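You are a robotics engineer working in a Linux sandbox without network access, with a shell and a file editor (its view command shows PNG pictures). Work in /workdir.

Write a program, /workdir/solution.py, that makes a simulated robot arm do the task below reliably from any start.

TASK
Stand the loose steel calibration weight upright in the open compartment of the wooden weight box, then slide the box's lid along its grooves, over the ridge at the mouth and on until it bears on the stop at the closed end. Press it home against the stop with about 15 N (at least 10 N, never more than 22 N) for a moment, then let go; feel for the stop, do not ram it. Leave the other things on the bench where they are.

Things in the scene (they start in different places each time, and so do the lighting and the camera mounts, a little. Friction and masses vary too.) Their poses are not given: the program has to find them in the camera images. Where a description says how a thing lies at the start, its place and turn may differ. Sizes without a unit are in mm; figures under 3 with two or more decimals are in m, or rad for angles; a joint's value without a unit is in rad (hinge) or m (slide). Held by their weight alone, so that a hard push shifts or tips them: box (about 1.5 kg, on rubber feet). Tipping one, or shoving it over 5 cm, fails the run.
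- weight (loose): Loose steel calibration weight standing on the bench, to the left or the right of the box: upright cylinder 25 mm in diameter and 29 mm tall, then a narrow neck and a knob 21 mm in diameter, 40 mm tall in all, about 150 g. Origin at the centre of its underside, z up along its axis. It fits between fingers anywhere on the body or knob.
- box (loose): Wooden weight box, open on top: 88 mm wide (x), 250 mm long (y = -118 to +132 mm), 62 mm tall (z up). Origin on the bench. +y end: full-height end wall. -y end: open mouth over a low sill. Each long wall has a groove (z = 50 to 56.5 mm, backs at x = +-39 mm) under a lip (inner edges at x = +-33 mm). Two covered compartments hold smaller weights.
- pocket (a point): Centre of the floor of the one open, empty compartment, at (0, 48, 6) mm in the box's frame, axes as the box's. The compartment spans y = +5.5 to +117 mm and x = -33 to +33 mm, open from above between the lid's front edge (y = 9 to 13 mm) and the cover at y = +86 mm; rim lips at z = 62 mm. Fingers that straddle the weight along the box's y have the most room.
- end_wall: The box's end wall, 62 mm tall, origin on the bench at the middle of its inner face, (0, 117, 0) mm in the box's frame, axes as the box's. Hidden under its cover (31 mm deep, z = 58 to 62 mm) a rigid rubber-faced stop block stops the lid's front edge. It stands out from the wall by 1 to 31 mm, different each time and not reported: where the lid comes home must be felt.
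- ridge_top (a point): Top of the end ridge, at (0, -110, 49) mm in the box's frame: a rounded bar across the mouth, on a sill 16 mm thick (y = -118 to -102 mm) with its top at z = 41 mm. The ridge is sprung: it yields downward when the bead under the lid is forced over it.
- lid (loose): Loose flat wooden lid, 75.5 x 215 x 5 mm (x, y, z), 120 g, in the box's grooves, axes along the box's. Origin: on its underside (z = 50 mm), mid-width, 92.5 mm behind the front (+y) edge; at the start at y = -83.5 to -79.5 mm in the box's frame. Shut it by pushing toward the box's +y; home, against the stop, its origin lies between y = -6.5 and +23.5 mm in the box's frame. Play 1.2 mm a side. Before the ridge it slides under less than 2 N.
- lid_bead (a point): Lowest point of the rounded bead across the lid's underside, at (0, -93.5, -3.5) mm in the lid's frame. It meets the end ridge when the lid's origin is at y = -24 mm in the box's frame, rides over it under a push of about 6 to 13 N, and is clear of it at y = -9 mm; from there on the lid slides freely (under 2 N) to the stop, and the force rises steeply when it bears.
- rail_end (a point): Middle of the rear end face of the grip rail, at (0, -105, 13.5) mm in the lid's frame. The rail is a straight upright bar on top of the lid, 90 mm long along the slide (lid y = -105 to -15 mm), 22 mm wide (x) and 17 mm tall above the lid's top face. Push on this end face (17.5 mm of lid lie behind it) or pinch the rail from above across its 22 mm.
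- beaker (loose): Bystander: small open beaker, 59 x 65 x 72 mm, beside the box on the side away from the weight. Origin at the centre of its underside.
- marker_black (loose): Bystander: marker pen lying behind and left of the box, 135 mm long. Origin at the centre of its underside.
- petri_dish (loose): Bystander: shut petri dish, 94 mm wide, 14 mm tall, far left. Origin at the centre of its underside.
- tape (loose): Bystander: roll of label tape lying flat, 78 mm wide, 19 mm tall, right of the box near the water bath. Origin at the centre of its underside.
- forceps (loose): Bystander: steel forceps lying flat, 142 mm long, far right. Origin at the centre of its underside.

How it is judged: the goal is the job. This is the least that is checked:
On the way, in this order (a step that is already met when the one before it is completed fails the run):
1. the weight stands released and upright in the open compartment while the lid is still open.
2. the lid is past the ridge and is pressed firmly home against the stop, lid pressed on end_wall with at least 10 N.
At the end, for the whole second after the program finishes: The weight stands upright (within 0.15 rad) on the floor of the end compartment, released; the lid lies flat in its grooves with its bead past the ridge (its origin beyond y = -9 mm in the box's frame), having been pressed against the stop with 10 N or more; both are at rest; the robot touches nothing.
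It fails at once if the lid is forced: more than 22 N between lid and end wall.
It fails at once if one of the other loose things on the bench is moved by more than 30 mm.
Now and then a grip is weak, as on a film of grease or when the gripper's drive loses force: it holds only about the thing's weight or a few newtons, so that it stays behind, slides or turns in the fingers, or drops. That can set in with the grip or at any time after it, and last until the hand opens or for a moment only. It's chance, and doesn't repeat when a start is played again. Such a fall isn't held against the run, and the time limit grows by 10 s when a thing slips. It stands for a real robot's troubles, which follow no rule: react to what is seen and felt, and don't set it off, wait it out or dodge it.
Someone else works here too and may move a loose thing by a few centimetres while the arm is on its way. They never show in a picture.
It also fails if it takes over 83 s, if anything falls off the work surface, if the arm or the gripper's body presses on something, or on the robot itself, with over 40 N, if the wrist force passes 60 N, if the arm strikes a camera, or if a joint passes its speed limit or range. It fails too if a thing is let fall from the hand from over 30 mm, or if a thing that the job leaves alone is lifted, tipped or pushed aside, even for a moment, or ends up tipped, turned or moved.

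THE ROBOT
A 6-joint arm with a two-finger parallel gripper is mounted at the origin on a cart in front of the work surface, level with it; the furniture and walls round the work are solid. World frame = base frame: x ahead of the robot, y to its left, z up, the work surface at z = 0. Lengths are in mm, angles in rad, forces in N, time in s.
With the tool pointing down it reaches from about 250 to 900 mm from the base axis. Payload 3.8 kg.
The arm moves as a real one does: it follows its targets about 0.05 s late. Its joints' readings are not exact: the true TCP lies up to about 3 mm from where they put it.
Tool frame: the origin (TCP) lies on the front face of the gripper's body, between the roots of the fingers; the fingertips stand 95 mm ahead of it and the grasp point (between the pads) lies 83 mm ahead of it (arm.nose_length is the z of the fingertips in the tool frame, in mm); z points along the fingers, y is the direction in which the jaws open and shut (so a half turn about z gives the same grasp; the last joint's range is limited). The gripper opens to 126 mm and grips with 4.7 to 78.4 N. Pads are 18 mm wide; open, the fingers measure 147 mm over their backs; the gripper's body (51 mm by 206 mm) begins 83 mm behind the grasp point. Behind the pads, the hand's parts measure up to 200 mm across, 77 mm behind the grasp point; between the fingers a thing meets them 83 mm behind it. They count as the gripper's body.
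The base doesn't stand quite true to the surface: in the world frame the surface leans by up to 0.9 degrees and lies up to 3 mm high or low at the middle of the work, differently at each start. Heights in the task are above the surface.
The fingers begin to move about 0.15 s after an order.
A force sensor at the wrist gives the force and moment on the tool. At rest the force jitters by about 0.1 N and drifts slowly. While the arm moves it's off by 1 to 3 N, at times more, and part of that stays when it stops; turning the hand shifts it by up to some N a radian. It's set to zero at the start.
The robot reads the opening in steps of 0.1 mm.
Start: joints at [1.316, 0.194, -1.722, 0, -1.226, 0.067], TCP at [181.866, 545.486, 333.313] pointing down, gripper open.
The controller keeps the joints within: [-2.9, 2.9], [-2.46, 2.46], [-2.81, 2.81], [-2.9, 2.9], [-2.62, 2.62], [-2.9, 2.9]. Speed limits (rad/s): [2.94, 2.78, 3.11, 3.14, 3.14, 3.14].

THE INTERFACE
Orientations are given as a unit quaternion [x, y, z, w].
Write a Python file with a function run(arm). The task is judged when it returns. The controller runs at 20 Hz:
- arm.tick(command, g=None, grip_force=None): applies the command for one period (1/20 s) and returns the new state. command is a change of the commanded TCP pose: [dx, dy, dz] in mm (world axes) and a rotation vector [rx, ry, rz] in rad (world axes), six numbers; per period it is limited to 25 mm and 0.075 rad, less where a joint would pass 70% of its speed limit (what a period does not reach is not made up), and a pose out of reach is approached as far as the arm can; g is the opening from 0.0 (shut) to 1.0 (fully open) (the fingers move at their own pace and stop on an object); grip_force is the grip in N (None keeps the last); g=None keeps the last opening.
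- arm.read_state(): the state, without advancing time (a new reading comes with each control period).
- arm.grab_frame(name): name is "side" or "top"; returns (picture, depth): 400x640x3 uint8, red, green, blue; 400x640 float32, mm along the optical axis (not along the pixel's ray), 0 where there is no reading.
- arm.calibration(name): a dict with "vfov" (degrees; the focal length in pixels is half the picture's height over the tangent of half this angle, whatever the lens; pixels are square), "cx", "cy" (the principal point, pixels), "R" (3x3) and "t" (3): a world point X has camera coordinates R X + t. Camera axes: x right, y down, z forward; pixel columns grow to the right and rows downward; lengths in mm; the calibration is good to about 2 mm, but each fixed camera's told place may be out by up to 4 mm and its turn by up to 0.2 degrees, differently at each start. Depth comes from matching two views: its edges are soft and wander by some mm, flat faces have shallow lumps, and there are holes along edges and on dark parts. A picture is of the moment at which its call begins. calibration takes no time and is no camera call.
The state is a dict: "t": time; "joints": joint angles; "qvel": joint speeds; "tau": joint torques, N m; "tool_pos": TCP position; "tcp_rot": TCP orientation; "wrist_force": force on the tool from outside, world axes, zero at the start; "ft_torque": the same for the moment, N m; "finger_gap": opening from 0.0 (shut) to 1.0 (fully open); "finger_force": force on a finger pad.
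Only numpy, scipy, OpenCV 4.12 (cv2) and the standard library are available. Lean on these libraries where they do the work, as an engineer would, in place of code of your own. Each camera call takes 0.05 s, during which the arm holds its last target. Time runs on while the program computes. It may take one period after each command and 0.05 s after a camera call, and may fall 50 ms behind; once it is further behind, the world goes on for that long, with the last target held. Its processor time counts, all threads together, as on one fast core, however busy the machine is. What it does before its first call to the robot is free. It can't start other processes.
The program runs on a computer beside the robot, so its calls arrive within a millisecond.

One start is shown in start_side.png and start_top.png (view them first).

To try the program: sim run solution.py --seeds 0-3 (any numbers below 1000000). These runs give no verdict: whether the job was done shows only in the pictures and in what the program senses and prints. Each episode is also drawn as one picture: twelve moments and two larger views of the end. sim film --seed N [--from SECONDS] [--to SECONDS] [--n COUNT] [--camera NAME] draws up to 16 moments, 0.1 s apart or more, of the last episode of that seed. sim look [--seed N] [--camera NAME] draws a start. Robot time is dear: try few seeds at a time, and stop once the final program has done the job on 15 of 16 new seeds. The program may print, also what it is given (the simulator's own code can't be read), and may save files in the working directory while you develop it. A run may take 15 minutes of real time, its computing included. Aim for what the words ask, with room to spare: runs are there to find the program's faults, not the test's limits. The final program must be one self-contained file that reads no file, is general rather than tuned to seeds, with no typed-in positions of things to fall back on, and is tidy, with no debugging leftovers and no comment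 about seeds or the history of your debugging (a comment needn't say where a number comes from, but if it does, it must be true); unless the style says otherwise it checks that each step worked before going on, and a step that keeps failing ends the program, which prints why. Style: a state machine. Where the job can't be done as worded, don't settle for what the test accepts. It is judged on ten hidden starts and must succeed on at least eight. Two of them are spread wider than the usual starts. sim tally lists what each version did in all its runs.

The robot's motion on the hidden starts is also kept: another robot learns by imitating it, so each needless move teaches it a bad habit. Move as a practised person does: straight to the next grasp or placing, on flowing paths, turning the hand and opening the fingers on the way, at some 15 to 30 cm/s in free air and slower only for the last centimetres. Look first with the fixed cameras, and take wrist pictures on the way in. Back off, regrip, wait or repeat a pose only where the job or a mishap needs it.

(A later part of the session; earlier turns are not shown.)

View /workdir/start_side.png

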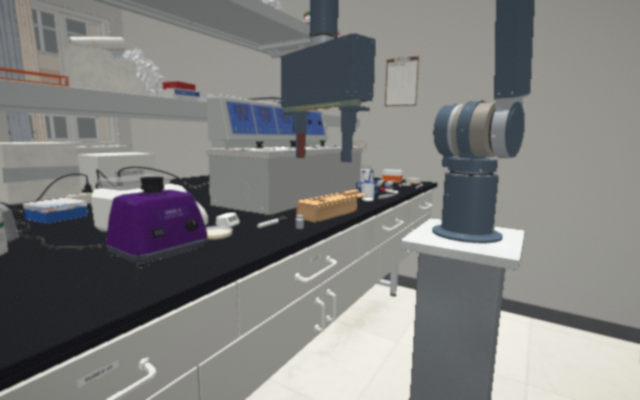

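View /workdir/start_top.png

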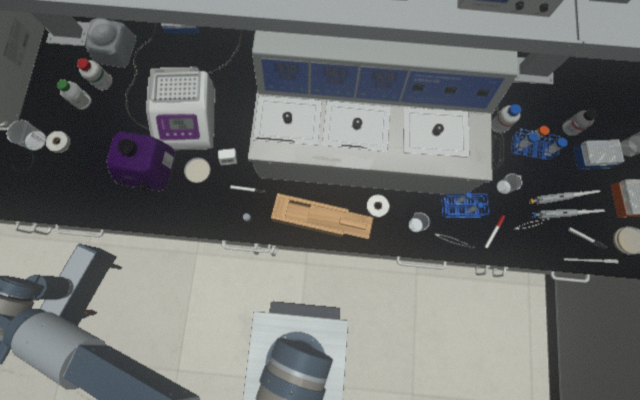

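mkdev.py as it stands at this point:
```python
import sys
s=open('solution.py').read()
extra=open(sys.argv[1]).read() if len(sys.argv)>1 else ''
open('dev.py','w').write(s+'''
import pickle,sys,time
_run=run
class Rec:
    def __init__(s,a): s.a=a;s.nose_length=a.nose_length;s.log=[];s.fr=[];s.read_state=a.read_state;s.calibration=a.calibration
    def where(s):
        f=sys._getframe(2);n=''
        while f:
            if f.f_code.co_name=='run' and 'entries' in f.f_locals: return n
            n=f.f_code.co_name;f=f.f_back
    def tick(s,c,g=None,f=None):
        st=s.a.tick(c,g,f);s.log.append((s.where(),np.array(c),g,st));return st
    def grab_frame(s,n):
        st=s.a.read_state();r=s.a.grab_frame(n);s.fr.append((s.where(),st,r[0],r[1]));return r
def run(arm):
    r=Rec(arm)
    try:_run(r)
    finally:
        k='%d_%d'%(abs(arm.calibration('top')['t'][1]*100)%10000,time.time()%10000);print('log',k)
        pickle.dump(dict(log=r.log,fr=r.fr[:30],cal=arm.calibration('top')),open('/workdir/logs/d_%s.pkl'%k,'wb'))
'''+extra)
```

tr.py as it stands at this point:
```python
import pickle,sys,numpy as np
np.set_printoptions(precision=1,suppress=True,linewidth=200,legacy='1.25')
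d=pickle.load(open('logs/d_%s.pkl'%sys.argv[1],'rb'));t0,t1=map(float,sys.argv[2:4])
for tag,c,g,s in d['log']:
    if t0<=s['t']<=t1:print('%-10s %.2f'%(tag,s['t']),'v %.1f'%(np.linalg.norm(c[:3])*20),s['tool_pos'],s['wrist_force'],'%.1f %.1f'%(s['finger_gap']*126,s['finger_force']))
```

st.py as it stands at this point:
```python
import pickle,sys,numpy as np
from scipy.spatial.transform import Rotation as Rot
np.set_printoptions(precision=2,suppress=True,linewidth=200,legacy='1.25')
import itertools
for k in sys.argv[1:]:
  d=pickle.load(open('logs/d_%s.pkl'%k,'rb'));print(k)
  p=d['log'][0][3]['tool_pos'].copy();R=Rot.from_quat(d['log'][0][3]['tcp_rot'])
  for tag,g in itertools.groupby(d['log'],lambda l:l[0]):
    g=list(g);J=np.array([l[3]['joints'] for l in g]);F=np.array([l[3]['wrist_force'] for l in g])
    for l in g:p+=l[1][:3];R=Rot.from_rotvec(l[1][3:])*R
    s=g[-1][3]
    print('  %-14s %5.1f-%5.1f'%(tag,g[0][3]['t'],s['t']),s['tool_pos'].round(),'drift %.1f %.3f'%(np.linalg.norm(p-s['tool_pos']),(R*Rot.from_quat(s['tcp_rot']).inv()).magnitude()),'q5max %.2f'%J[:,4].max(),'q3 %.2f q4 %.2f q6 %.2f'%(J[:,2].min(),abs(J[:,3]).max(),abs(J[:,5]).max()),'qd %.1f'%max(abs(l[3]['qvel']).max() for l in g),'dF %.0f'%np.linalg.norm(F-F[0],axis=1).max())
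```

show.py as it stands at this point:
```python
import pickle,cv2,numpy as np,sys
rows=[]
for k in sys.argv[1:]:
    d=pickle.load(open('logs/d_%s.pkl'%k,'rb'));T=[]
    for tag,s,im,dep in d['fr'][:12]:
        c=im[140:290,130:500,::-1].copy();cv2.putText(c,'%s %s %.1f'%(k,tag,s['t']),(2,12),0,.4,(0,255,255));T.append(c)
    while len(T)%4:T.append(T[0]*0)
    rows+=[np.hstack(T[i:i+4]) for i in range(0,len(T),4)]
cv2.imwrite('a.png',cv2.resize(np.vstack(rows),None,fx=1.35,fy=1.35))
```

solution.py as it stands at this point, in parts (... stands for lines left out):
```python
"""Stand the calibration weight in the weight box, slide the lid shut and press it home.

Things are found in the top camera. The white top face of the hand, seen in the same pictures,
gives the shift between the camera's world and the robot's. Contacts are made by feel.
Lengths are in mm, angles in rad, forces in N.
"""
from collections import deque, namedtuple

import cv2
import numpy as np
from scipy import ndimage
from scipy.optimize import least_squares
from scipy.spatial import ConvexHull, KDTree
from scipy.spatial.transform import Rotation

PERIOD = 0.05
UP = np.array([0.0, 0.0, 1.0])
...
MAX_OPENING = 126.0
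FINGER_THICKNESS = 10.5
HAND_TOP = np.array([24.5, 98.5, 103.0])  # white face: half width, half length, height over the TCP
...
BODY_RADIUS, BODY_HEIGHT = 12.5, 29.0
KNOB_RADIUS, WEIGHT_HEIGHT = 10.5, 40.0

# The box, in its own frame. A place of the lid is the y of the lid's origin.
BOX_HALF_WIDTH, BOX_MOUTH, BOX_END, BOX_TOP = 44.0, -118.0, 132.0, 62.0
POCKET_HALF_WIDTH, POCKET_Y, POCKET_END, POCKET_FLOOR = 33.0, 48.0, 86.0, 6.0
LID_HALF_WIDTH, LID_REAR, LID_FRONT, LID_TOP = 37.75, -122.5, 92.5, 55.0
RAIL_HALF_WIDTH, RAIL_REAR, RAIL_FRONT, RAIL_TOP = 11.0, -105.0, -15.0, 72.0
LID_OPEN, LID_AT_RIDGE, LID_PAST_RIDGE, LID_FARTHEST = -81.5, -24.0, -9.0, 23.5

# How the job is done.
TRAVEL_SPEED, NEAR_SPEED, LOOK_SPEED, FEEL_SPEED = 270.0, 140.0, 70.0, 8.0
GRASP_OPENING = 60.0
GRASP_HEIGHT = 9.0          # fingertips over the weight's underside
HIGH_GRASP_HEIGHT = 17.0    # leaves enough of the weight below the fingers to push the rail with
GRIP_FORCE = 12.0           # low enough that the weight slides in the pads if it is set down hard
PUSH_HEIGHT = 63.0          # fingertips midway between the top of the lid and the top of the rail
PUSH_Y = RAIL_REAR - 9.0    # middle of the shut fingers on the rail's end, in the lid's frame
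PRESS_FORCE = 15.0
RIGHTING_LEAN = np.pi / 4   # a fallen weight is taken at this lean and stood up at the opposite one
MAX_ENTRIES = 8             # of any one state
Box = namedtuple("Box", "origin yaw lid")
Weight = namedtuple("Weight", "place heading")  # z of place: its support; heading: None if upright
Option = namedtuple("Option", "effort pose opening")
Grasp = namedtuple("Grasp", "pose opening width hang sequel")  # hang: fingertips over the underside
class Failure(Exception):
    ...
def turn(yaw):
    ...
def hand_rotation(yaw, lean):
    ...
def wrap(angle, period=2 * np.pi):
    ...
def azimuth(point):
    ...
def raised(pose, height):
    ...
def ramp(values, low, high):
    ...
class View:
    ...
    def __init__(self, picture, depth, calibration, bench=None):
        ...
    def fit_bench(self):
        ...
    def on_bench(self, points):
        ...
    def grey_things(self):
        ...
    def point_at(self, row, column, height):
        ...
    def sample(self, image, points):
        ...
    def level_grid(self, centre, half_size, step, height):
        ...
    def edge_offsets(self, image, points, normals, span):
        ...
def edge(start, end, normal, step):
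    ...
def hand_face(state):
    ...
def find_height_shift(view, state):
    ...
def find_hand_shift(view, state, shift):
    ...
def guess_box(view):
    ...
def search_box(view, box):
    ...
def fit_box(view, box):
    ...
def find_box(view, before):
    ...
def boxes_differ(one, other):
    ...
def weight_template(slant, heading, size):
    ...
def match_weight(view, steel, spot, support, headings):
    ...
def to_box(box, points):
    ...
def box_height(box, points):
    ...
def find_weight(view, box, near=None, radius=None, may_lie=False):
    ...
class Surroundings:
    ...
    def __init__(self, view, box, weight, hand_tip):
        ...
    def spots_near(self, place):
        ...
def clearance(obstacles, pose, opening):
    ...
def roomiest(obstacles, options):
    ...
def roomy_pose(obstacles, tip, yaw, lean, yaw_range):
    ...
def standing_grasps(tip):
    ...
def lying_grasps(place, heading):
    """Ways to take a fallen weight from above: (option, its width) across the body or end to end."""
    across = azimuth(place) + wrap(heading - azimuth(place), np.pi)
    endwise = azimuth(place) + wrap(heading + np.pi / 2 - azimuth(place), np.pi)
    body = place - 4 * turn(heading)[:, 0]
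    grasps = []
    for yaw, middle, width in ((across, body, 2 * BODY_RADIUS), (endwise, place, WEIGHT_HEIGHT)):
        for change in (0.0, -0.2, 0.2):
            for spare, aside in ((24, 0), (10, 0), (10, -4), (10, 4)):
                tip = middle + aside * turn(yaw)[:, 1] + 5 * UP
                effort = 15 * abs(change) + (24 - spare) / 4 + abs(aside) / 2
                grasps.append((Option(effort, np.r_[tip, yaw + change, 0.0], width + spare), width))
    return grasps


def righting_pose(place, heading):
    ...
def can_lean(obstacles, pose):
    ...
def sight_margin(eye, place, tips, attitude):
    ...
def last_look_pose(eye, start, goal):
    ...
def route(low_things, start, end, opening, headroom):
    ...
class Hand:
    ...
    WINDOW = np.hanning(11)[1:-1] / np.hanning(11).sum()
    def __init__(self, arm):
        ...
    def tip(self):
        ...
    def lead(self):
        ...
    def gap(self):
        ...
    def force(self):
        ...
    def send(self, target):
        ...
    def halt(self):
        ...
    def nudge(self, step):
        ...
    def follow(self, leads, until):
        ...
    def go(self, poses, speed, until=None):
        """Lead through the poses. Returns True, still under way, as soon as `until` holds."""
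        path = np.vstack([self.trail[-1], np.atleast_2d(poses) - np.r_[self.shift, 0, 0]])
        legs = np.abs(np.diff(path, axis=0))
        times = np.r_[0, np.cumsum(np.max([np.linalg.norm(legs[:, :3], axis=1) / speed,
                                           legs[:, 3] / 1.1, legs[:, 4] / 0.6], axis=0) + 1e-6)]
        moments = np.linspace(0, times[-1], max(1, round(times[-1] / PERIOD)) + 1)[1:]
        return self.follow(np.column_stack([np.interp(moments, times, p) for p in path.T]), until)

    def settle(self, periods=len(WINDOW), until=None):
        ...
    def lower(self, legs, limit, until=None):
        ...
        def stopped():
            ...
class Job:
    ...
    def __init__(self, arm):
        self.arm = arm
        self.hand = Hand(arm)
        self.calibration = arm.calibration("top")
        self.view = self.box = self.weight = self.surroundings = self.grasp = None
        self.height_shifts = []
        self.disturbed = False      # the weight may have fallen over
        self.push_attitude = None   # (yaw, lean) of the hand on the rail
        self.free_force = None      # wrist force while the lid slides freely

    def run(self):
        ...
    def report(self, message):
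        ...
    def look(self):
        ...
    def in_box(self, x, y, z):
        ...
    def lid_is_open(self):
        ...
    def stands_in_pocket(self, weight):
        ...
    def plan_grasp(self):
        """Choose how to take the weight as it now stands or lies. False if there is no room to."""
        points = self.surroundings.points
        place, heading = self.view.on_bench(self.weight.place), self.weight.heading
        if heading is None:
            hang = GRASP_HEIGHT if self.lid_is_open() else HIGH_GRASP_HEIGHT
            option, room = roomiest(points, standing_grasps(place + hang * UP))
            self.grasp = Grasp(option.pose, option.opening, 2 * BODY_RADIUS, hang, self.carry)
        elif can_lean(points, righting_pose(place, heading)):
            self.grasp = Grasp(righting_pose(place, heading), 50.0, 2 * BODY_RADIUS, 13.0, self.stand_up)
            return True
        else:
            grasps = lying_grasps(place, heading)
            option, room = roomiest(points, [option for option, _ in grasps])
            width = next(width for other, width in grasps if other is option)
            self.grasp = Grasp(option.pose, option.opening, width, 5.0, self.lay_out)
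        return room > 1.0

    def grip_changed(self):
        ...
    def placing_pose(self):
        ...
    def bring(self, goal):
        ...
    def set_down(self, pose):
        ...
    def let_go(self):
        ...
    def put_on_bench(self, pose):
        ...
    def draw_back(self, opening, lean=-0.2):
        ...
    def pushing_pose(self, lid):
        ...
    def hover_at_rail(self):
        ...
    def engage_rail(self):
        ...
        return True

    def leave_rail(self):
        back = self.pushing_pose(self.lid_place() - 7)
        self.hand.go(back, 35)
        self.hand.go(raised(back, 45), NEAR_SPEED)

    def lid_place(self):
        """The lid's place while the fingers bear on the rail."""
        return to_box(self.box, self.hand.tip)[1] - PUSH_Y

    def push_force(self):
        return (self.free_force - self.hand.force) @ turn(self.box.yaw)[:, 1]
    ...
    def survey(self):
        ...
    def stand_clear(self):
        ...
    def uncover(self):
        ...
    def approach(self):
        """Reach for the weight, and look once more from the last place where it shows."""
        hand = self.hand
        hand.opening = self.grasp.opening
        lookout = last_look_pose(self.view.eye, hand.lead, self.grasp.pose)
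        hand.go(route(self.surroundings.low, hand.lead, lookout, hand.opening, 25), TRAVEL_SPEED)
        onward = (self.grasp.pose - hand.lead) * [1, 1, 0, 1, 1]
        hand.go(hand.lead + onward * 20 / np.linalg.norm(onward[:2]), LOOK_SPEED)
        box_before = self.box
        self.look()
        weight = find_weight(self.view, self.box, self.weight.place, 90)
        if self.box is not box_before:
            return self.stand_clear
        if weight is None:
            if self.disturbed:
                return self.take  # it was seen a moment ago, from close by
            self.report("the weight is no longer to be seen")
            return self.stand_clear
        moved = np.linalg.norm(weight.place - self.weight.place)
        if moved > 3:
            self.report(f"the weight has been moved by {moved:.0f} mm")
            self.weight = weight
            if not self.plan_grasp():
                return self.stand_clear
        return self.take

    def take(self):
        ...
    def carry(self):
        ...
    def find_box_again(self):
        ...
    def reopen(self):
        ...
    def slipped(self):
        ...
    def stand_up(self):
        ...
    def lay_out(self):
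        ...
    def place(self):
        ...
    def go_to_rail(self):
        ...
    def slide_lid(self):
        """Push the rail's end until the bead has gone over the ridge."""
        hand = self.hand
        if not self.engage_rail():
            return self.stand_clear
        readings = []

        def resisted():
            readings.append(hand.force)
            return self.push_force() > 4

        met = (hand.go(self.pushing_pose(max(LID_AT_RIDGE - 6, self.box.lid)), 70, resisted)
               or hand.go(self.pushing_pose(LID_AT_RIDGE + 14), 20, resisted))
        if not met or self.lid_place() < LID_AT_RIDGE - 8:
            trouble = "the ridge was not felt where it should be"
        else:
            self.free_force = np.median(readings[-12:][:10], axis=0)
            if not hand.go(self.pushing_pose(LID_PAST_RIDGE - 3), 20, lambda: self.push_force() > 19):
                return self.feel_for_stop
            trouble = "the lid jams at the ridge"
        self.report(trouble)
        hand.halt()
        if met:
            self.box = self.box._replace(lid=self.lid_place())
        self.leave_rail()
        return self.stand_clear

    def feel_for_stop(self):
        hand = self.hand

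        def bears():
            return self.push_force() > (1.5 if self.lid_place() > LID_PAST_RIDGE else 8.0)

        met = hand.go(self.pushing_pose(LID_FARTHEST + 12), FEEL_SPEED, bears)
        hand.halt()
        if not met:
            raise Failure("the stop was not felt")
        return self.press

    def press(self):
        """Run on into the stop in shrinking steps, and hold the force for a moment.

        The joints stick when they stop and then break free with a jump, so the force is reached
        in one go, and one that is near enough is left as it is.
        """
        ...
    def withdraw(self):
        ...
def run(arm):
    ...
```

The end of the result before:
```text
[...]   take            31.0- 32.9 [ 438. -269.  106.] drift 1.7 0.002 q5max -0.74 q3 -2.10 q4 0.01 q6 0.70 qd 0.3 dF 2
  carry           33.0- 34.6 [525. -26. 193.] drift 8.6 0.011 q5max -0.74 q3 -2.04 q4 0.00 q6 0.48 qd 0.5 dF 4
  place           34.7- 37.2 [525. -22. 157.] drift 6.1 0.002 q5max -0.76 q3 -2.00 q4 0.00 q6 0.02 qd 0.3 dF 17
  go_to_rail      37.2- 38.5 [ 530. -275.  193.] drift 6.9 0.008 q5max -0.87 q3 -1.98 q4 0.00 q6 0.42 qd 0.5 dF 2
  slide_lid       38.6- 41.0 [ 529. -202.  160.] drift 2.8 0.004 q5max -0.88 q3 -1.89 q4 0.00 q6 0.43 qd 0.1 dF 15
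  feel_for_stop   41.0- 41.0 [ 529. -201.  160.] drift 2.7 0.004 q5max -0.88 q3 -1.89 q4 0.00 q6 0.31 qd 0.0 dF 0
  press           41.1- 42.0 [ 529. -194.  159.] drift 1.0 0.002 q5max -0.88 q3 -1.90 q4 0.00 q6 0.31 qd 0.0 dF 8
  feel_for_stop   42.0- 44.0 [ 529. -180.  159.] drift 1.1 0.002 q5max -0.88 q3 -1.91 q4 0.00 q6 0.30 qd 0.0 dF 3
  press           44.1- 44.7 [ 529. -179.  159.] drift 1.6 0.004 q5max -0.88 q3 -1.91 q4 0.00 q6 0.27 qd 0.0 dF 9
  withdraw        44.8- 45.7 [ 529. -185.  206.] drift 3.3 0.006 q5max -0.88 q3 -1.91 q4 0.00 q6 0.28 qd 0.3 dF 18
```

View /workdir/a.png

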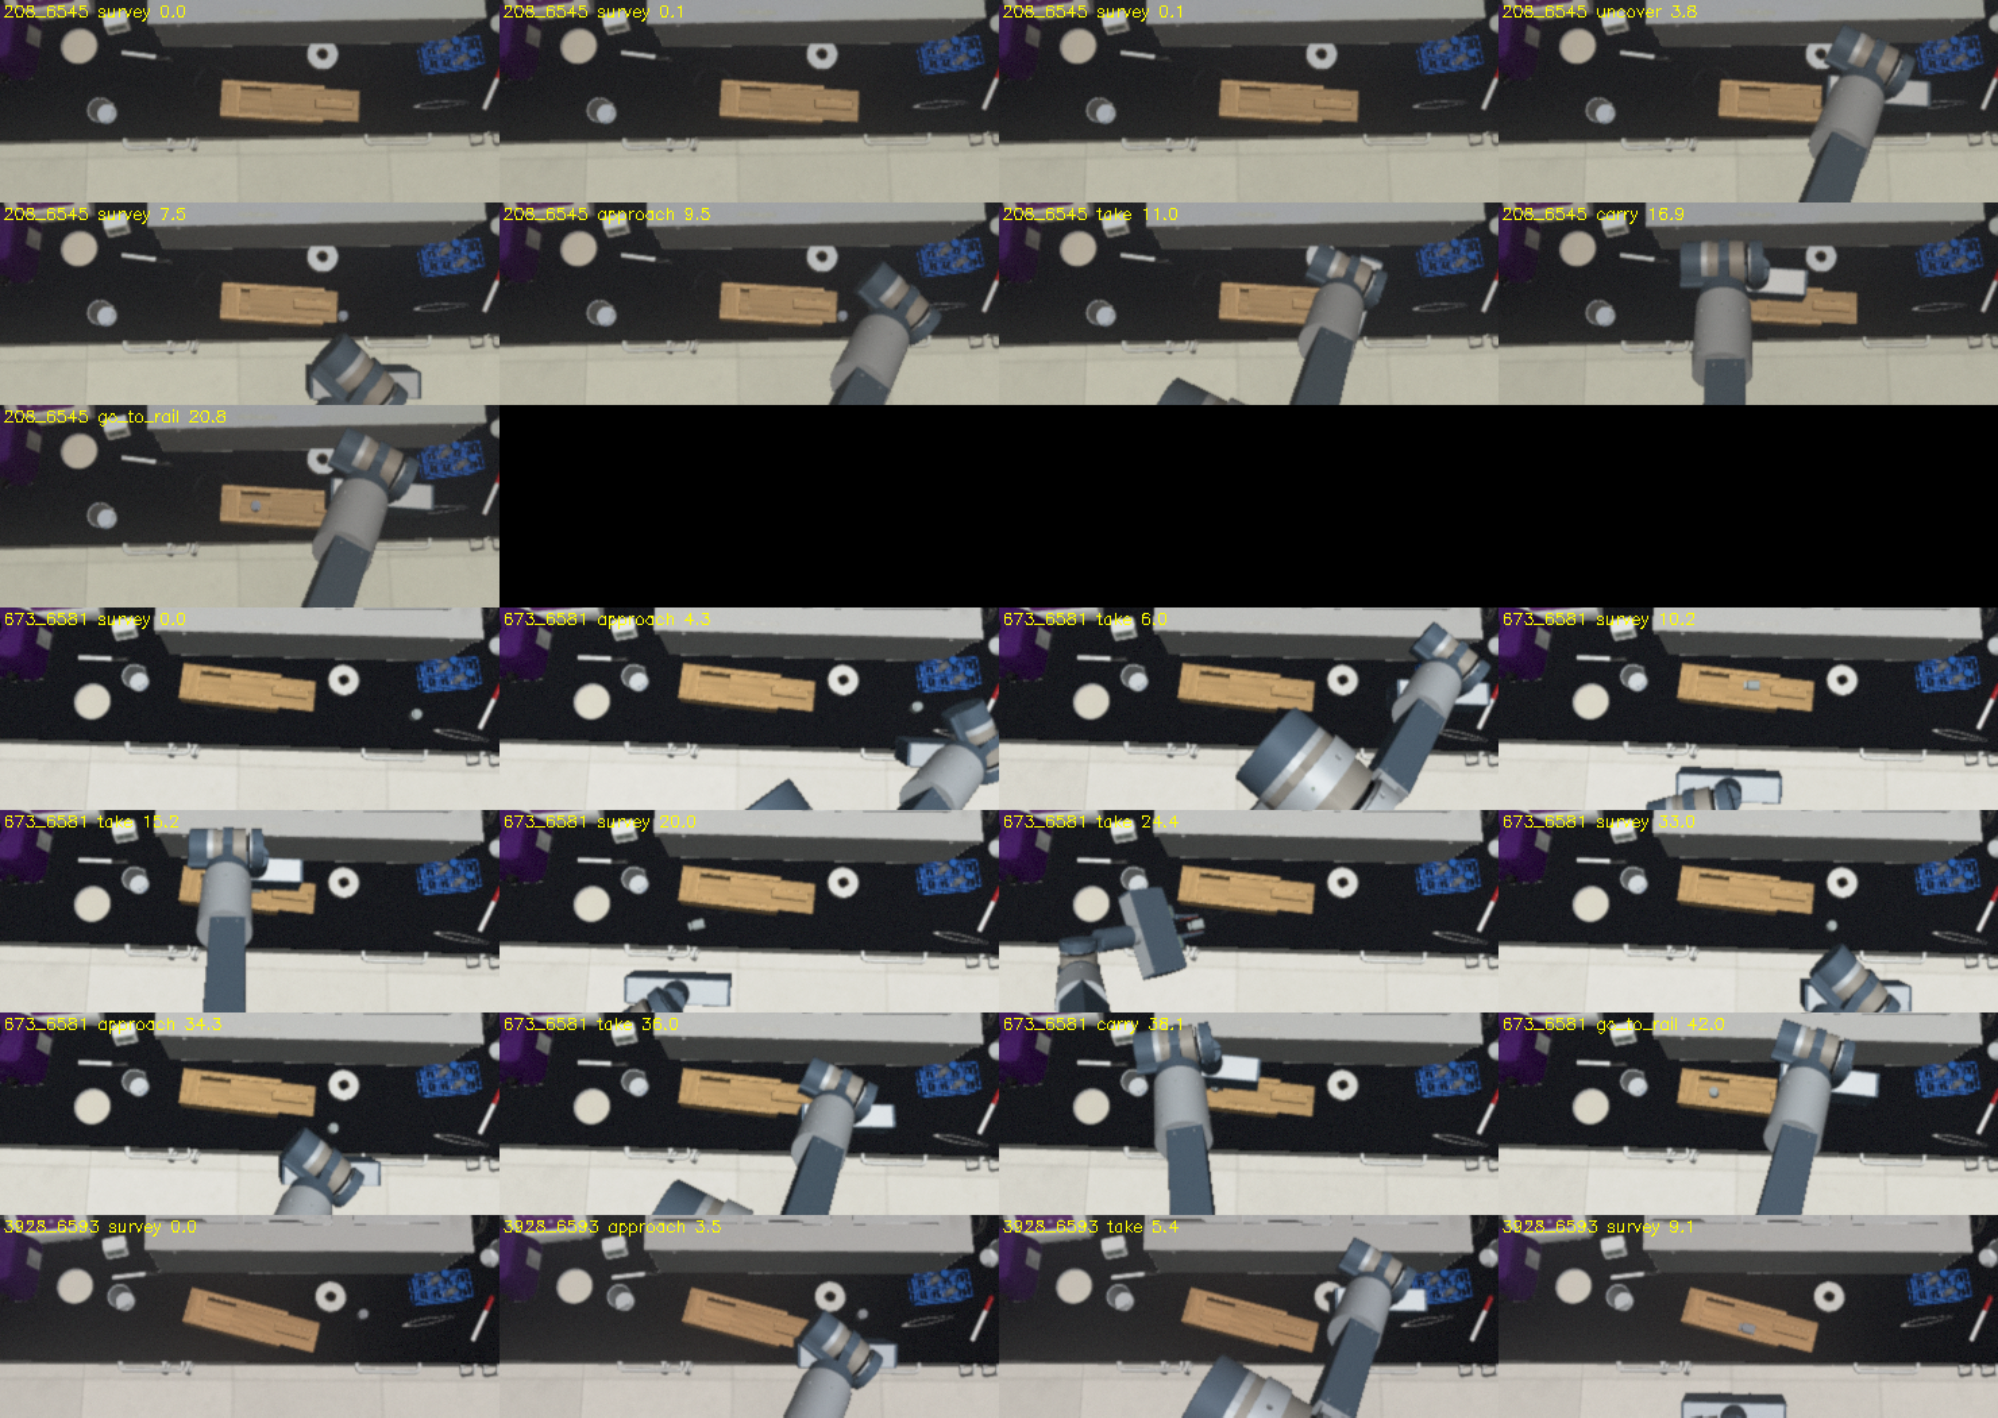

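```bash
cd /workdir; python3 - <<'E'
s=open('solution.py').read()
def rep(a,b):
    global s
    assert s.count(a)==1,(a,s.count(a))
    s=s.replace(a,b)
def between(a,b,new):
    global s
    i=s.index(a);j=s.index(b,i)
    s=s[:i]+new+s[j:]
between("        times = np.r_[0, np.cumsum(","        moments =",'''        durations = np.maximum(np.linalg.norm(legs[:, :3], axis=1) / speed, legs[:, 3] / 1.1 + legs[:, 4] / 0.7)
        times = np.r_[0, np.cumsum(durations + 1e-6)]
''')
between("    for yaw, middle, width in ((across","    return grasps",'''    for yaw, middle, width in ((across, body, 2 * BODY_RADIUS), (endwise, place, WEIGHT_HEIGHT)):
        for change, height, (spare, aside) in product((0.0, -0.2, 0.2), (5.0, 10.0),
                                                      ((24, 0), (10, 0), (10, -4), (10, 4))):
            tip = middle + aside * turn(yaw)[:, 1] + height * UP
            effort = 15 * abs(change) + (height - 5) * 1.2 + (24 - spare) / 4 + abs(aside) / 2
            grasps.append((Option(effort, np.r_[tip, yaw + change, 0.0], width + spare), width))
''')
rep("from collections import deque, namedtuple\n","from collections import deque, namedtuple\nfrom itertools import product\n")
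rep("option.opening, width, 5.0, self.lay_out)","option.opening, width, option.pose[2] - place[2], self.lay_out)")
rep('''            if self.disturbed:
                return self.take  # it was seen a moment ago, from close by
''','''            around = self.view.level_grid(self.weight.place[:2], (20, 20), 10.0, WEIGHT_HEIGHT / 2)
            if self.disturbed and self.view.sample(self.view.hidden, around).any():
                return self.take  # behind the arm now, but seen a moment ago from close by
''')
rep('''            if not hand.go(self.pushing_pose(LID_PAST_RIDGE - 3), 20, lambda: self.push_force() > 19):
''','''            self.ridge_end = self.lid_place() + RIDGE_LENGTH
            if not hand.go(self.pushing_pose(self.ridge_end - 4), 20, lambda: self.push_force() > 19):
''')
rep("LID_OPEN, LID_AT_RIDGE, LID_PAST_RIDGE, LID_FARTHEST = -81.5, -24.0, -9.0, 23.5","LID_OPEN, LID_AT_RIDGE, LID_FARTHEST = -81.5, -24.0, 23.5\nRIDGE_LENGTH = 12.0  # travel from where the ridge is first felt to where it no longer resists")
rep('''        self.free_force = None      # wrist force while the lid slides freely
''','''        self.free_force = None      # wrist force while the lid slides freely
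        self.ridge_end = None       # the lid's place from which any resistance is the stop
''')
rep('''    def feel_for_stop(self):
        hand = self.hand

        def bears():
            return self.push_force() > (1.5 if self.lid_place() > LID_PAST_RIDGE else 8.0)

        met = hand.go(self.pushing_pose(LID_FARTHEST + 12), FEEL_SPEED, bears)
        hand.halt()
        if not met:
            raise Failure("the stop was not felt")
        return self.press
''','''    def feel_for_stop(self):
        """Creep on until the force rises."""
        hand = self.hand

        def bears():
            return self.push_force() > (1.5 if self.lid_place() > self.ridge_end else 16.0)

        met = hand.go(self.pushing_pose(LID_FARTHEST + 12), FEEL_SPEED, bears)
        hand.halt()
        if met and self.lid_place() > self.ridge_end:
            return self.press
        return self.back_off("the lid jams on the ridge" if met else "the stop was not felt")
''')
between("        if not met or self.lid_place() < LID_AT_RIDGE - 8:","    def feel_for_stop",'''        if not met or self.lid_place() < LID_AT_RIDGE - 8:
            return self.back_off("the ridge was not felt where it should be")
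        self.free_force = np.median(readings[-12:][:10], axis=0)
        self.ridge_end = self.lid_place() + RIDGE_LENGTH
        if hand.go(self.pushing_pose(self.ridge_end - 4), 20, lambda: self.push_force() > 19):
            return self.back_off("the lid jams on the ridge")
        return self.feel_for_stop

''')
rep('''    def lid_place(self):''','''    def back_off(self, trouble):
        """Give up this push on the lid, to try again from behind where the fingers got to."""
        self.report(trouble)
        self.hand.halt()
        self.failed_pushes += 1
        if self.push_force() > 2:
            self.box = self.box._replace(lid=self.lid_place())
        self.leave_rail()
        if self.failed_pushes > 2:
            raise Failure(trouble)
        self.draw_back(0.0)
        self.look()
        self.hover_at_rail()
        return self.slide_lid

    def lid_place(self):''')
rep('''        self.height_shifts = []
''','''        self.height_shifts = []
        self.failed_pushes = 0
''')
open('solution.py','w').write(s)
E
cat > stay.py <<'E'
_tick=Rec.tick
def tick(s,c,g=None,f=None):
    if s.where()=='carry' and not hasattr(s,'n0'):
        r=np.random.default_rng();s.mode=int(s.a.calibration('top')['t'][1]*100)%2;s.n0=len(s.log)+(0 if s.mode else 16);print('mode',s.mode)
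    if hasattr(s,'n0') and s.n0<=len(s.log)<s.n0+(8 if s.mode else 1): g=25.5/126
    return _tick(s,c,g,f)
Rec.tick=tick
E
python3 mkdev.py stay.py; sim run dev.py --seeds 23-26 | grep -v drawn;python3 mkdev.py drop.py;  sim run dev.py --seeds 27-29| grep -v drawn
```

```text
seed 23: ran (16.4 s, 0.05 s of it while the program computed)
  peaks (forces smoothed over 0.04 s; joint_speed as a share of its limit): {'wrist_N': 21.08, 'joint_speed': 0.19}; upsets: ['weight was moved 27 mm at 1.2 s']
  printed:
      1.9 s  the weight has been moved by 26 mm
    mode 0
      6.4 s  weight set down, +13.5 mm from the expected height
     14.1 s  pressed home at y = 4.4 mm with 14.2 N
     15.1 s  done
    log 1128_6691
seed 24: ran (16.21 s, 0.06 s of it while the program computed)
  peaks (forces smoothed over 0.04 s; joint_speed as a share of its limit): {'wrist_N': 18.88, 'joint_speed': 0.25}; upsets: ['weight was moved 35 mm at 1.0 s']
  printed:
      1.7 s  the weight has been moved by 34 mm
    mode 0
      6.6 s  weight set down, +4.5 mm from the expected height
     14.0 s  pressed home at y = 4.3 mm with 12.5 N
     14.9 s  done
    log 408_6691
seed 25: ran (21.28 s, 0.08 s of it while the program computed)
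  peaks (forces smoothed over 0.04 s; joint_speed as a share of its limit): {'wrist_N': 21.53, 'joint_speed': 0.29}
  printed:
    mode 0
      9.1 s  weight set down, +18.9 mm from the expected height
     19.0 s  pressed home at y = 21.1 mm with 13.9 N
     20.0 s  done
    log 738_6697
seed 26: ran (27.21 s, 0.51 s of it while the program computed)
  peaks (forces smoothed over 0.04 s; joint_speed as a share of its limit): {'wrist_N': 20.45, 'joint_speed': 0.41}
  printed:
    mode 1
      7.2 s  the weight has slipped from the fingers (opening 0.5 mm)
     16.8 s  weight set down, -1.2 mm from the expected height
     25.0 s  pressed home at y = 8.1 mm with 19.8 N
     25.9 s  done
    log 1559_6699
4 run
seed 27: ran (51.14 s, 1.84 s of it while the program computed)
  peaks (forces smoothed over 0.04 s; joint_speed as a share of its limit): {'wrist_N': 16.25, 'joint_speed': 0.43}; upsets: ['weight was moved 32 mm at 1.3 s']
  printed:
      2.1 s  the weight has been moved by 33 mm
    drop after 19
      5.6 s  the weight has slipped from the fingers (opening 0.5 mm)
     39.8 s  weight set down, +0.7 mm from the expected height
     48.8 s  pressed home at y = 13.8 mm with 12.6 N
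     49.8 s  done
    log 642_6738
seed 28: ran (62.69 s, 2.94 s of it while the program computed)
  peaks (forces smoothed over 0.04 s; joint_speed as a share of its limit): {'wrist_N': 17.25, 'joint_speed': 0.45}
  printed:
    drop after 14
      7.5 s  the weight has slipped from the fingers (opening 0.5 mm)
     52.0 s  weight set down, +3.0 mm from the expected height
     60.4 s  pressed home at y = 8.3 mm with 14.2 N
     61.4 s  done
    log 1707_6745
seed 29: ran (50.64 s, 2.14 s of it while the program computed)
  peaks (forces smoothed over 0.04 s; joint_speed as a share of its limit): {'wrist_N': 14.32, 'joint_speed': 0.39}
  printed:
    drop after 14
      5.2 s  the weight has slipped from the fingers (opening 0.5 mm)
     13.8 s  the weight has slipped from the fingers (opening 0.5 mm)
     37.9 s  weight set down, +3.6 mm from the expected height
     48.3 s  pressed home at y = 26.7 mm with 14.1 N
     49.3 s  done
    log 3194_6744
3 run
```

```bash
cd /workdir; python3 tr.py 1559_6699 23.7 25.1; python3 tr.py 408_6691 13.0 14.1; python3 tr.py 642_6738 47.8 48.9; python3 st.py 1707_6745 3194_6744|cut -c1-70;python3 tr.py 3194_6744 12.2 13.8; python3 show.py 1707_6745 3194_6744
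```

View /workdir/a.png

```text
feel_for_stop 23.71 v 8.0 [518.5  -1.8 153.8] [ 0.1 -0.8 -0.5] 0.5 0.2
feel_for_stop 23.76 v 8.0 [518.4  -1.4 153.8] [ 0.1 -1.1 -0.5] 0.5 0.2
feel_for_stop 23.81 v 8.0 [518.3  -1.  153.8] [-0.1 -1.  -0.5] 0.5 0.2
feel_for_stop 23.86 v 8.0 [518.3  -0.6 153.8] [-0.2 -0.7 -0.6] 0.5 0.2
feel_for_stop 23.91 v 8.0 [518.2  -0.2 153.8] [-0.3 -0.7 -0.7] 0.5 0.2
feel_for_stop 23.96 v 8.0 [518.2   0.2 153.8] [-0.3 -1.  -0.4] 0.5 0.2
feel_for_stop 24.01 v 8.0 [518.1   0.6 153.8] [-0.4 -0.8 -0.5] 0.5 0.2
feel_for_stop 24.06 v 8.0 [518.1   1.  153.8] [-0.  -0.9 -0.3] 0.5 0.2
feel_for_stop 24.11 v 8.0 [518.    1.4 153.8] [-0.3 -0.7 -0.4] 0.5 0.2
feel_for_stop 24.16 v 8.0 [518.    1.8 153.8] [-0.1 -0.9 -0.3] 0.5 0.2
feel_for_stop 24.21 v 8.0 [517.9   2.2 153.8] [ 0.1 -0.8 -0.4] 0.5 0.2
feel_for_stop 24.26 v 8.0 [517.9   2.6 153.8] [ 0.5 -4.7 -0.4] 0.5 2.3
press      24.31 v 6.0 [517.9   2.7 153.9] [  1.3 -11.3   0.2] 0.5 5.5
press      24.36 v 1.4 [517.9   2.8 153.9] [  1.4 -12.6   0.5] 0.5 6.1
press      24.41 v 2.2 [517.9   2.8 153.9] [  1.5 -12.5   0.6] 0.5 6.0
press      24.46 v 5.4 [517.9   2.8 154. ] [  1.4 -12.3   0.4] 0.5 6.0
press      24.51 v 5.7 [517.9   2.8 154. ] [  1.5 -12.3   0.5] 0.5 6.0
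press      24.56 v 5.5 [517.9   2.9 154. ] [  1.9 -16.9   0.8] 0.5 8.3
press      24.61 v 0.0 [517.9   3.  154.1] [  2.  -21.2   1. ] 0.5 10.4
press      24.66 v 6.0 [517.9   3.  154.1] [  1.8 -21.    0.9] 0.5 10.2
press      24.71 v 6.0 [517.9   3.  154.1] [  1.9 -21.    1. ] 0.5 10.2
press      24.76 v 6.0 [517.9   3.  154.1] [  1.8 -21.1   0.9] 0.5 10.2
press      24.81 v 6.0 [517.9   3.  154.1] [  1.7 -20.8   1.1] 0.5 10.2
press      24.86 v 6.0 [517.9   3.  154.1] [  1.8 -20.9   1.1] 0.5 10.2
press      24.91 v 6.0 [517.9   3.  154.1] [  1.8 -21.    1.1] 0.5 10.2
press      24.96 v 6.0 [517.9   3.  154.1] [  1.9 -20.8   1. ] 0.5 10.2
press      25.01 v 6.0 [517.9   3.  154.1] [  2.1 -20.8   1.1] 0.5 10.1
withdraw   25.06 v 0.7 [517.9   3.  154.1] [  1.9 -20.8   1. ] 0.5 10.1
feel_for_stop 13.01 v 8.0 [ 441.1 -189.7  156.5] [ 1.8  1.7 -0.3] 0.5 0.1
feel_for_stop 13.06 v 8.0 [ 441.  -189.3  156.5] [ 2.2  1.8 -0.3] 0.5 0.1
feel_for_stop 13.11 v 8.0 [ 441.  -188.9  156.5] [ 1.7  1.7 -0.1] 0.5 0.1
feel_for_stop 13.16 v 8.0 [ 441.  -188.5  156.5] [ 1.4  2.  -0.1] 0.5 0.1
feel_for_stop 13.21 v 8.0 [ 441.3 -188.2  156.5] [2.1 1.6 0.1] 0.5 0.2
feel_for_stop 13.26 v 8.0 [ 441.3 -187.8  156.5] [1.8 1.6 0. ] 0.5 0.2
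feel_for_stop 13.31 v 8.0 [ 441.3 -187.4  156.5] [ 1.7  1.6 -0. ] 0.5 0.2
feel_for_stop 13.36 v 8.0 [ 441.2 -187.   156.5] [ 1.9  1.7 -0.3] 0.5 0.2
feel_for_stop 13.41 v 8.0 [ 441.3 -186.6  156.6] [ 1.4 -3.3 -0.6] 0.5 2.7
press      13.46 v 6.0 [ 441.3 -186.5  156.6] [ 0.4 -9.6 -0.2] 0.5 5.7
press      13.51 v 0.0 [ 441.3 -186.4  156.7] [ -0.3 -10.7  -0.3] 0.5 6.4
press      13.56 v 1.8 [ 441.3 -186.4  156.8] [ -0.6 -10.6  -0.6] 0.5 6.3
press      13.61 v 0.0 [ 441.3 -186.4  156.8] [ -0.5 -10.6  -0.5] 0.5 6.3
press      13.66 v 0.0 [ 441.3 -186.4  156.8] [ -0.5 -10.7  -0.4] 0.5 6.3
press      13.71 v 0.0 [ 441.3 -186.4  156.8] [ -0.4 -10.7  -0.5] 0.5 6.3
press      13.76 v 0.0 [ 441.3 -186.4  156.8] [ -0.5 -10.5  -0.4] 0.5 6.3
press      13.81 v 0.0 [ 441.3 -186.4  156.8] [ -0.5 -10.8  -0.4] 0.5 6.3
press      13.86 v 0.0 [ 441.3 -186.4  156.8] [ -0.4 -10.5  -0.3] 0.5 6.3
press      13.91 v 0.0 [ 441.3 -186.4  156.8] [ -0.5 -10.8  -0.3] 0.5 6.3
press      13.96 v 0.0 [ 441.3 -186.4  156.8] [ -0.6 -10.5  -0.3] 0.5 6.3
withdraw   14.01 v 0.7 [ 441.3 -186.4  156.8] [ -0.5 -10.5  -0.3] 0.5 6.3
withdraw   14.06 v 3.1 [ 441.3 -186.4  156.8] [ -0.5 -10.6  -0.2] 0.5 6.3
feel_for_stop 47.84 v 8.0 [474.3   7.8 158. ] [-4.2 -2.7  0.2] 0.5 0.2
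feel_for_stop 47.89 v 8.0 [474.3   8.2 158. ] [-4.2 -2.8 -0. ] 0.5 0.2
feel_for_stop 47.94 v 8.0 [474.4   8.6 158. ] [-4.  -2.6 -0.1] 0.5 0.2
feel_for_stop 47.99 v 8.0 [474.4   9.  158. ] [-3.8 -2.4 -0. ] 0.5 0.2
feel_for_stop 48.04 v 8.0 [474.4   9.4 158. ] [-4.3 -2.3  0.1] 0.5 0.2
feel_for_stop 48.09 v 8.0 [474.5   9.8 158. ] [-4.2 -2.2  0.2] 0.5 0.2
feel_for_stop 48.14 v 8.0 [474.5  10.2 158. ] [-4.1 -2.4  0.3] 0.5 0.2
feel_for_stop 48.19 v 8.0 [474.6  10.6 158. ] [-4.1 -2.4  0.1] 0.5 0.2
feel_for_stop 48.24 v 8.0 [474.6  11.  158. ] [-4.1 -3.2  0.4] 0.5 0.6
feel_for_stop 48.29 v 8.0 [474.6  11.3 158. ] [ -4.1 -10.1   0.8] 0.5 4.0
press      48.34 v 3.1 [474.6  11.4 158. ] [ -3.9 -14.4   1.2] 0.5 6.1
press      48.39 v 0.0 [474.6  11.4 158. ] [ -3.7 -14.9   1.5] 0.5 6.3
press      48.44 v 1.8 [474.6  11.4 158. ] [ -3.7 -14.8   1.7] 0.5 6.3
press      48.49 v 0.0 [474.6  11.4 158. ] [ -3.8 -14.6   1.5] 0.5 6.3
press      48.54 v 0.0 [474.6  11.4 158. ] [ -3.7 -14.8   1.4] 0.5 6.3
press      48.59 v 0.0 [474.6  11.4 158. ] [ -3.9 -14.9   1.6] 0.5 6.3
press      48.64 v 0.0 [474.6  11.4 158. ] [ -3.8 -14.6   1.5] 0.5 6.3
press      48.69 v 0.0 [474.6  11.4 158. ] [ -3.8 -14.6   1.6] 0.5 6.3
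press      48.74 v 0.0 [474.6  11.4 158. ] [ -3.8 -14.8   1.6] 0.5 6.3
press      48.79 v 0.0 [474.6  11.4 158. ] [ -3.8 -14.8   1.6] 0.5 6.3
press      48.84 v 0.0 [474.6  11.4 158. ] [ -3.9 -14.7   1.5] 0.5 6.3
withdraw   48.89 v 0.7 [474.6  11.4 158. ] [ -3.9 -14.7   1.5] 0.5 6.3
1707_6745
  approach         0.2-  3.7 [ 353. -295.  159.] drift 7.2 0.010 q5max
  take             3.8-  6.0 [ 456. -420.  102.] drift 0.4 0.001 q5max
  carry            6.0-  7.0 [ 468. -299.  160.] drift 12.6 0.004 q5ma
  slipped          7.1-  7.5 [ 477. -231.  169.] drift 3.1 0.004 q5max
  stand_clear      7.5-  9.0 [ 273. -237.  233.] drift 6.7 0.014 q5max
  take             9.7- 13.8 [ 427. -311.   99.] drift 0.4 0.001 q5max
  lay_out         13.8- 17.1 [ 437. -388.   98.] drift 1.0 0.001 q5max
  stand_clear     17.2- 19.4 [ 272. -388.  231.] drift 2.4 0.002 q5max
  take            20.2- 25.3 [ 436. -391.   99.] drift 0.3 0.001 q5max
  lay_out         25.4- 27.9 [ 442. -316.   99.] drift 0.9 0.001 q5max
  stand_clear     27.9- 31.4 [ 274. -319.  233.] drift 5.4 0.008 q5max
  take            32.0- 36.5 [ 402. -367.   78.] drift 0.5 0.001 q5max
  stand_up        37.2- 42.4 [436. 341.  81.] drift 0.9 0.000 q5max -0
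  stand_clear     42.4- 46.4 [272. 275. 232.] drift 2.8 0.006 q5max -0
  approach        47.0- 47.6 [331. 275. 154.] drift 13.2 0.016 q5max -
  take            47.7- 49.4 [439. 279. 105.] drift 0.4 0.001 q5max -0
  carry           49.4- 50.5 [524. 236. 194.] drift 6.3 0.013 q5max -0
  place           50.6- 52.9 [524. 234. 160.] drift 6.9 0.001 q5max -0
  go_to_rail      52.9- 54.2 [455.  -8. 190.] drift 4.8 0.002 q5max -0
  slide_lid       54.3- 56.5 [475.  60. 160.] drift 1.9 0.002 q5max -0
  feel_for_stop   56.6- 59.6 [483.  87. 159.] drift 0.6 0.001 q5max -0
  press           59.6- 60.4 [483.  88. 159.] drift 1.8 0.004 q5max -0
  withdraw        60.4- 61.4 [482.  81. 206.] drift 2.6 0.005 q5max -0
3194_6744
  approach         0.2-  1.9 [386. 314. 155.] drift 8.8 0.013 q5max -0
  take             2.0-  3.7 [492. 292.  99.] drift 1.3 0.003 q5max -0
  carry            3.8-  4.8 [493. 190. 192.] drift 19.9 0.022 q5max -
  slipped          4.8-  5.2 [491. 119. 191.] drift 3.7 0.004 q5max -0
  stand_clear      5.3-  6.6 [275. 119. 230.] drift 3.2 0.012 q5max -0
  take             7.2- 12.7 [503. 277.  75.] drift 1.3 0.002 q5max -0
  stand_up        13.0- 13.4 [503. 277.  89.] drift 8.6 0.002 q5max -1
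  slipped         13.4- 13.8 [504. 270. 132.] drift 3.6 0.006 q5max -1
  stand_clear     13.9- 17.4 [274. 205. 232.] drift 4.1 0.010 q5max -0
  take            18.0- 23.5 [503. 279.  75.] drift 1.3 0.002 q5max -0
  stand_up        23.8- 28.4 [ 400. -289.   86.] drift 0.6 0.003 q5max
  stand_clear     28.5- 31.4 [ 274. -230.  231.] drift 2.8 0.006 q5max
  approach        32.0- 32.6 [ 316. -193.  160.] drift 10.8 0.011 q5ma
  take            32.7- 34.5 [ 434. -231.  108.] drift 1.4 0.002 q5max
  carry           34.6- 36.5 [486.  73. 191.] drift 7.6 0.006 q5max -0
  place           36.6- 38.8 [489.  77. 158.] drift 5.8 0.002 q5max -0
  go_to_rail      38.8- 40.1 [ 454. -172.  194.] drift 7.3 0.005 q5max
  slide_lid       40.2- 42.6 [ 464. -101.  161.] drift 1.9 0.003 q5max
  feel_for_stop   42.7- 47.6 [470. -59. 160.] drift 1.3 0.003 q5max -0
  press           47.6- 48.3 [470. -58. 160.] drift 1.7 0.004 q5max -0
  withdraw        48.4- 49.3 [470. -65. 206.] drift 3.1 0.006 q5max -0
take       12.21 v 9.4 [502.7 276.8  76. ] [-1.3 -3.8 -2.6] 50.0 0.0
take       12.26 v 7.2 [502.7 276.8  75.5] [-1.3 -4.  -2.7] 50.0 0.0
take       12.31 v 4.8 [502.7 276.8  75.1] [-1.4 -3.7 -2.8] 50.0 0.0
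take       12.36 v 2.6 [502.7 276.8  74.9] [-1.5 -3.9 -2.8] 50.0 0.0
take       12.41 v 1.1 [502.6 276.8  74.8] [-1.4 -4.1 -2.5] 50.0 0.0
take       12.46 v 0.2 [502.7 276.8  74.7] [-1.5 -4.  -2.6] 45.1 0.0
take       12.51 v 0.0 [502.7 276.8  74.7] [-1.5 -4.  -2.6] 36.1 0.0
take       12.61 v 0.0 [502.7 276.8  74.8] [-1.7 -3.9 -2.5] 24.5 11.9
take       12.66 v 0.0 [502.7 276.8  74.8] [-1.6 -3.9 -2.6] 24.5 11.9
stand_up   13.03 v 2.2 [502.7 276.8  74.8] [-1.3 -4.  -2.5] 24.4 8.3
stand_up   13.07 v 10.3 [502.7 276.8  74.8] [-1.4 -4.  -2.4] 24.4 8.3
stand_up   13.12 v 25.5 [502.7 276.8  74.8] [-1.5 -4.  -2.5] 24.4 8.3
stand_up   13.18 v 46.6 [502.7 276.8  74.8] [-1.5 -4.  -2.4] 24.4 8.3
stand_up   13.22 v 69.9 [502.7 276.8  74.9] [-2.1 -4.8 -4.1] 24.4 8.3
stand_up   13.28 v 91.0 [503.  277.   76.9] [-1.4 -3.8 -5.2] 24.4 8.3
stand_up   13.32 v 106.2 [503.1 277.   81.7] [-2.2 -4.3 -4.2] 23.6 8.2
stand_up   13.38 v 117.3 [503.5 277.1  88.7] [-2.7 -3.6  4.4] 15.8 5.9
slipped    13.43 v 125.5 [504.3 277.7  96.1] [-1.2 -4.6 -3.5] 5.5 0.0
slipped    13.47 v 127.9 [505.2 278.4 103.8] [-0.9 -4.1 -3. ] 2.0 0.0
slipped    13.53 v 121.6 [505.5 277.9 111.5] [-2.1 -3.4 -2.6] 0.7 0.0
slipped    13.57 v 104.4 [505.5 276.6 118.4] [-2.1 -3.8 -2.3] 0.5 0.0
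slipped    13.62 v 78.4 [505.3 274.7 124.1] [-1.2 -3.6 -2.2] 0.5 0.0
slipped    13.68 v 48.9 [505.2 272.9 128.4] [-1.1 -4.5 -1.2] 0.5 0.0
slipped    13.72 v 22.8 [504.6 271.6 130.8] [-1.6 -4.5 -1.8] 0.5 0.0
slipped    13.78 v 5.7 [504.2 270.7 131.7] [-1.4 -4.3 -2. ] 0.5 0.0
```

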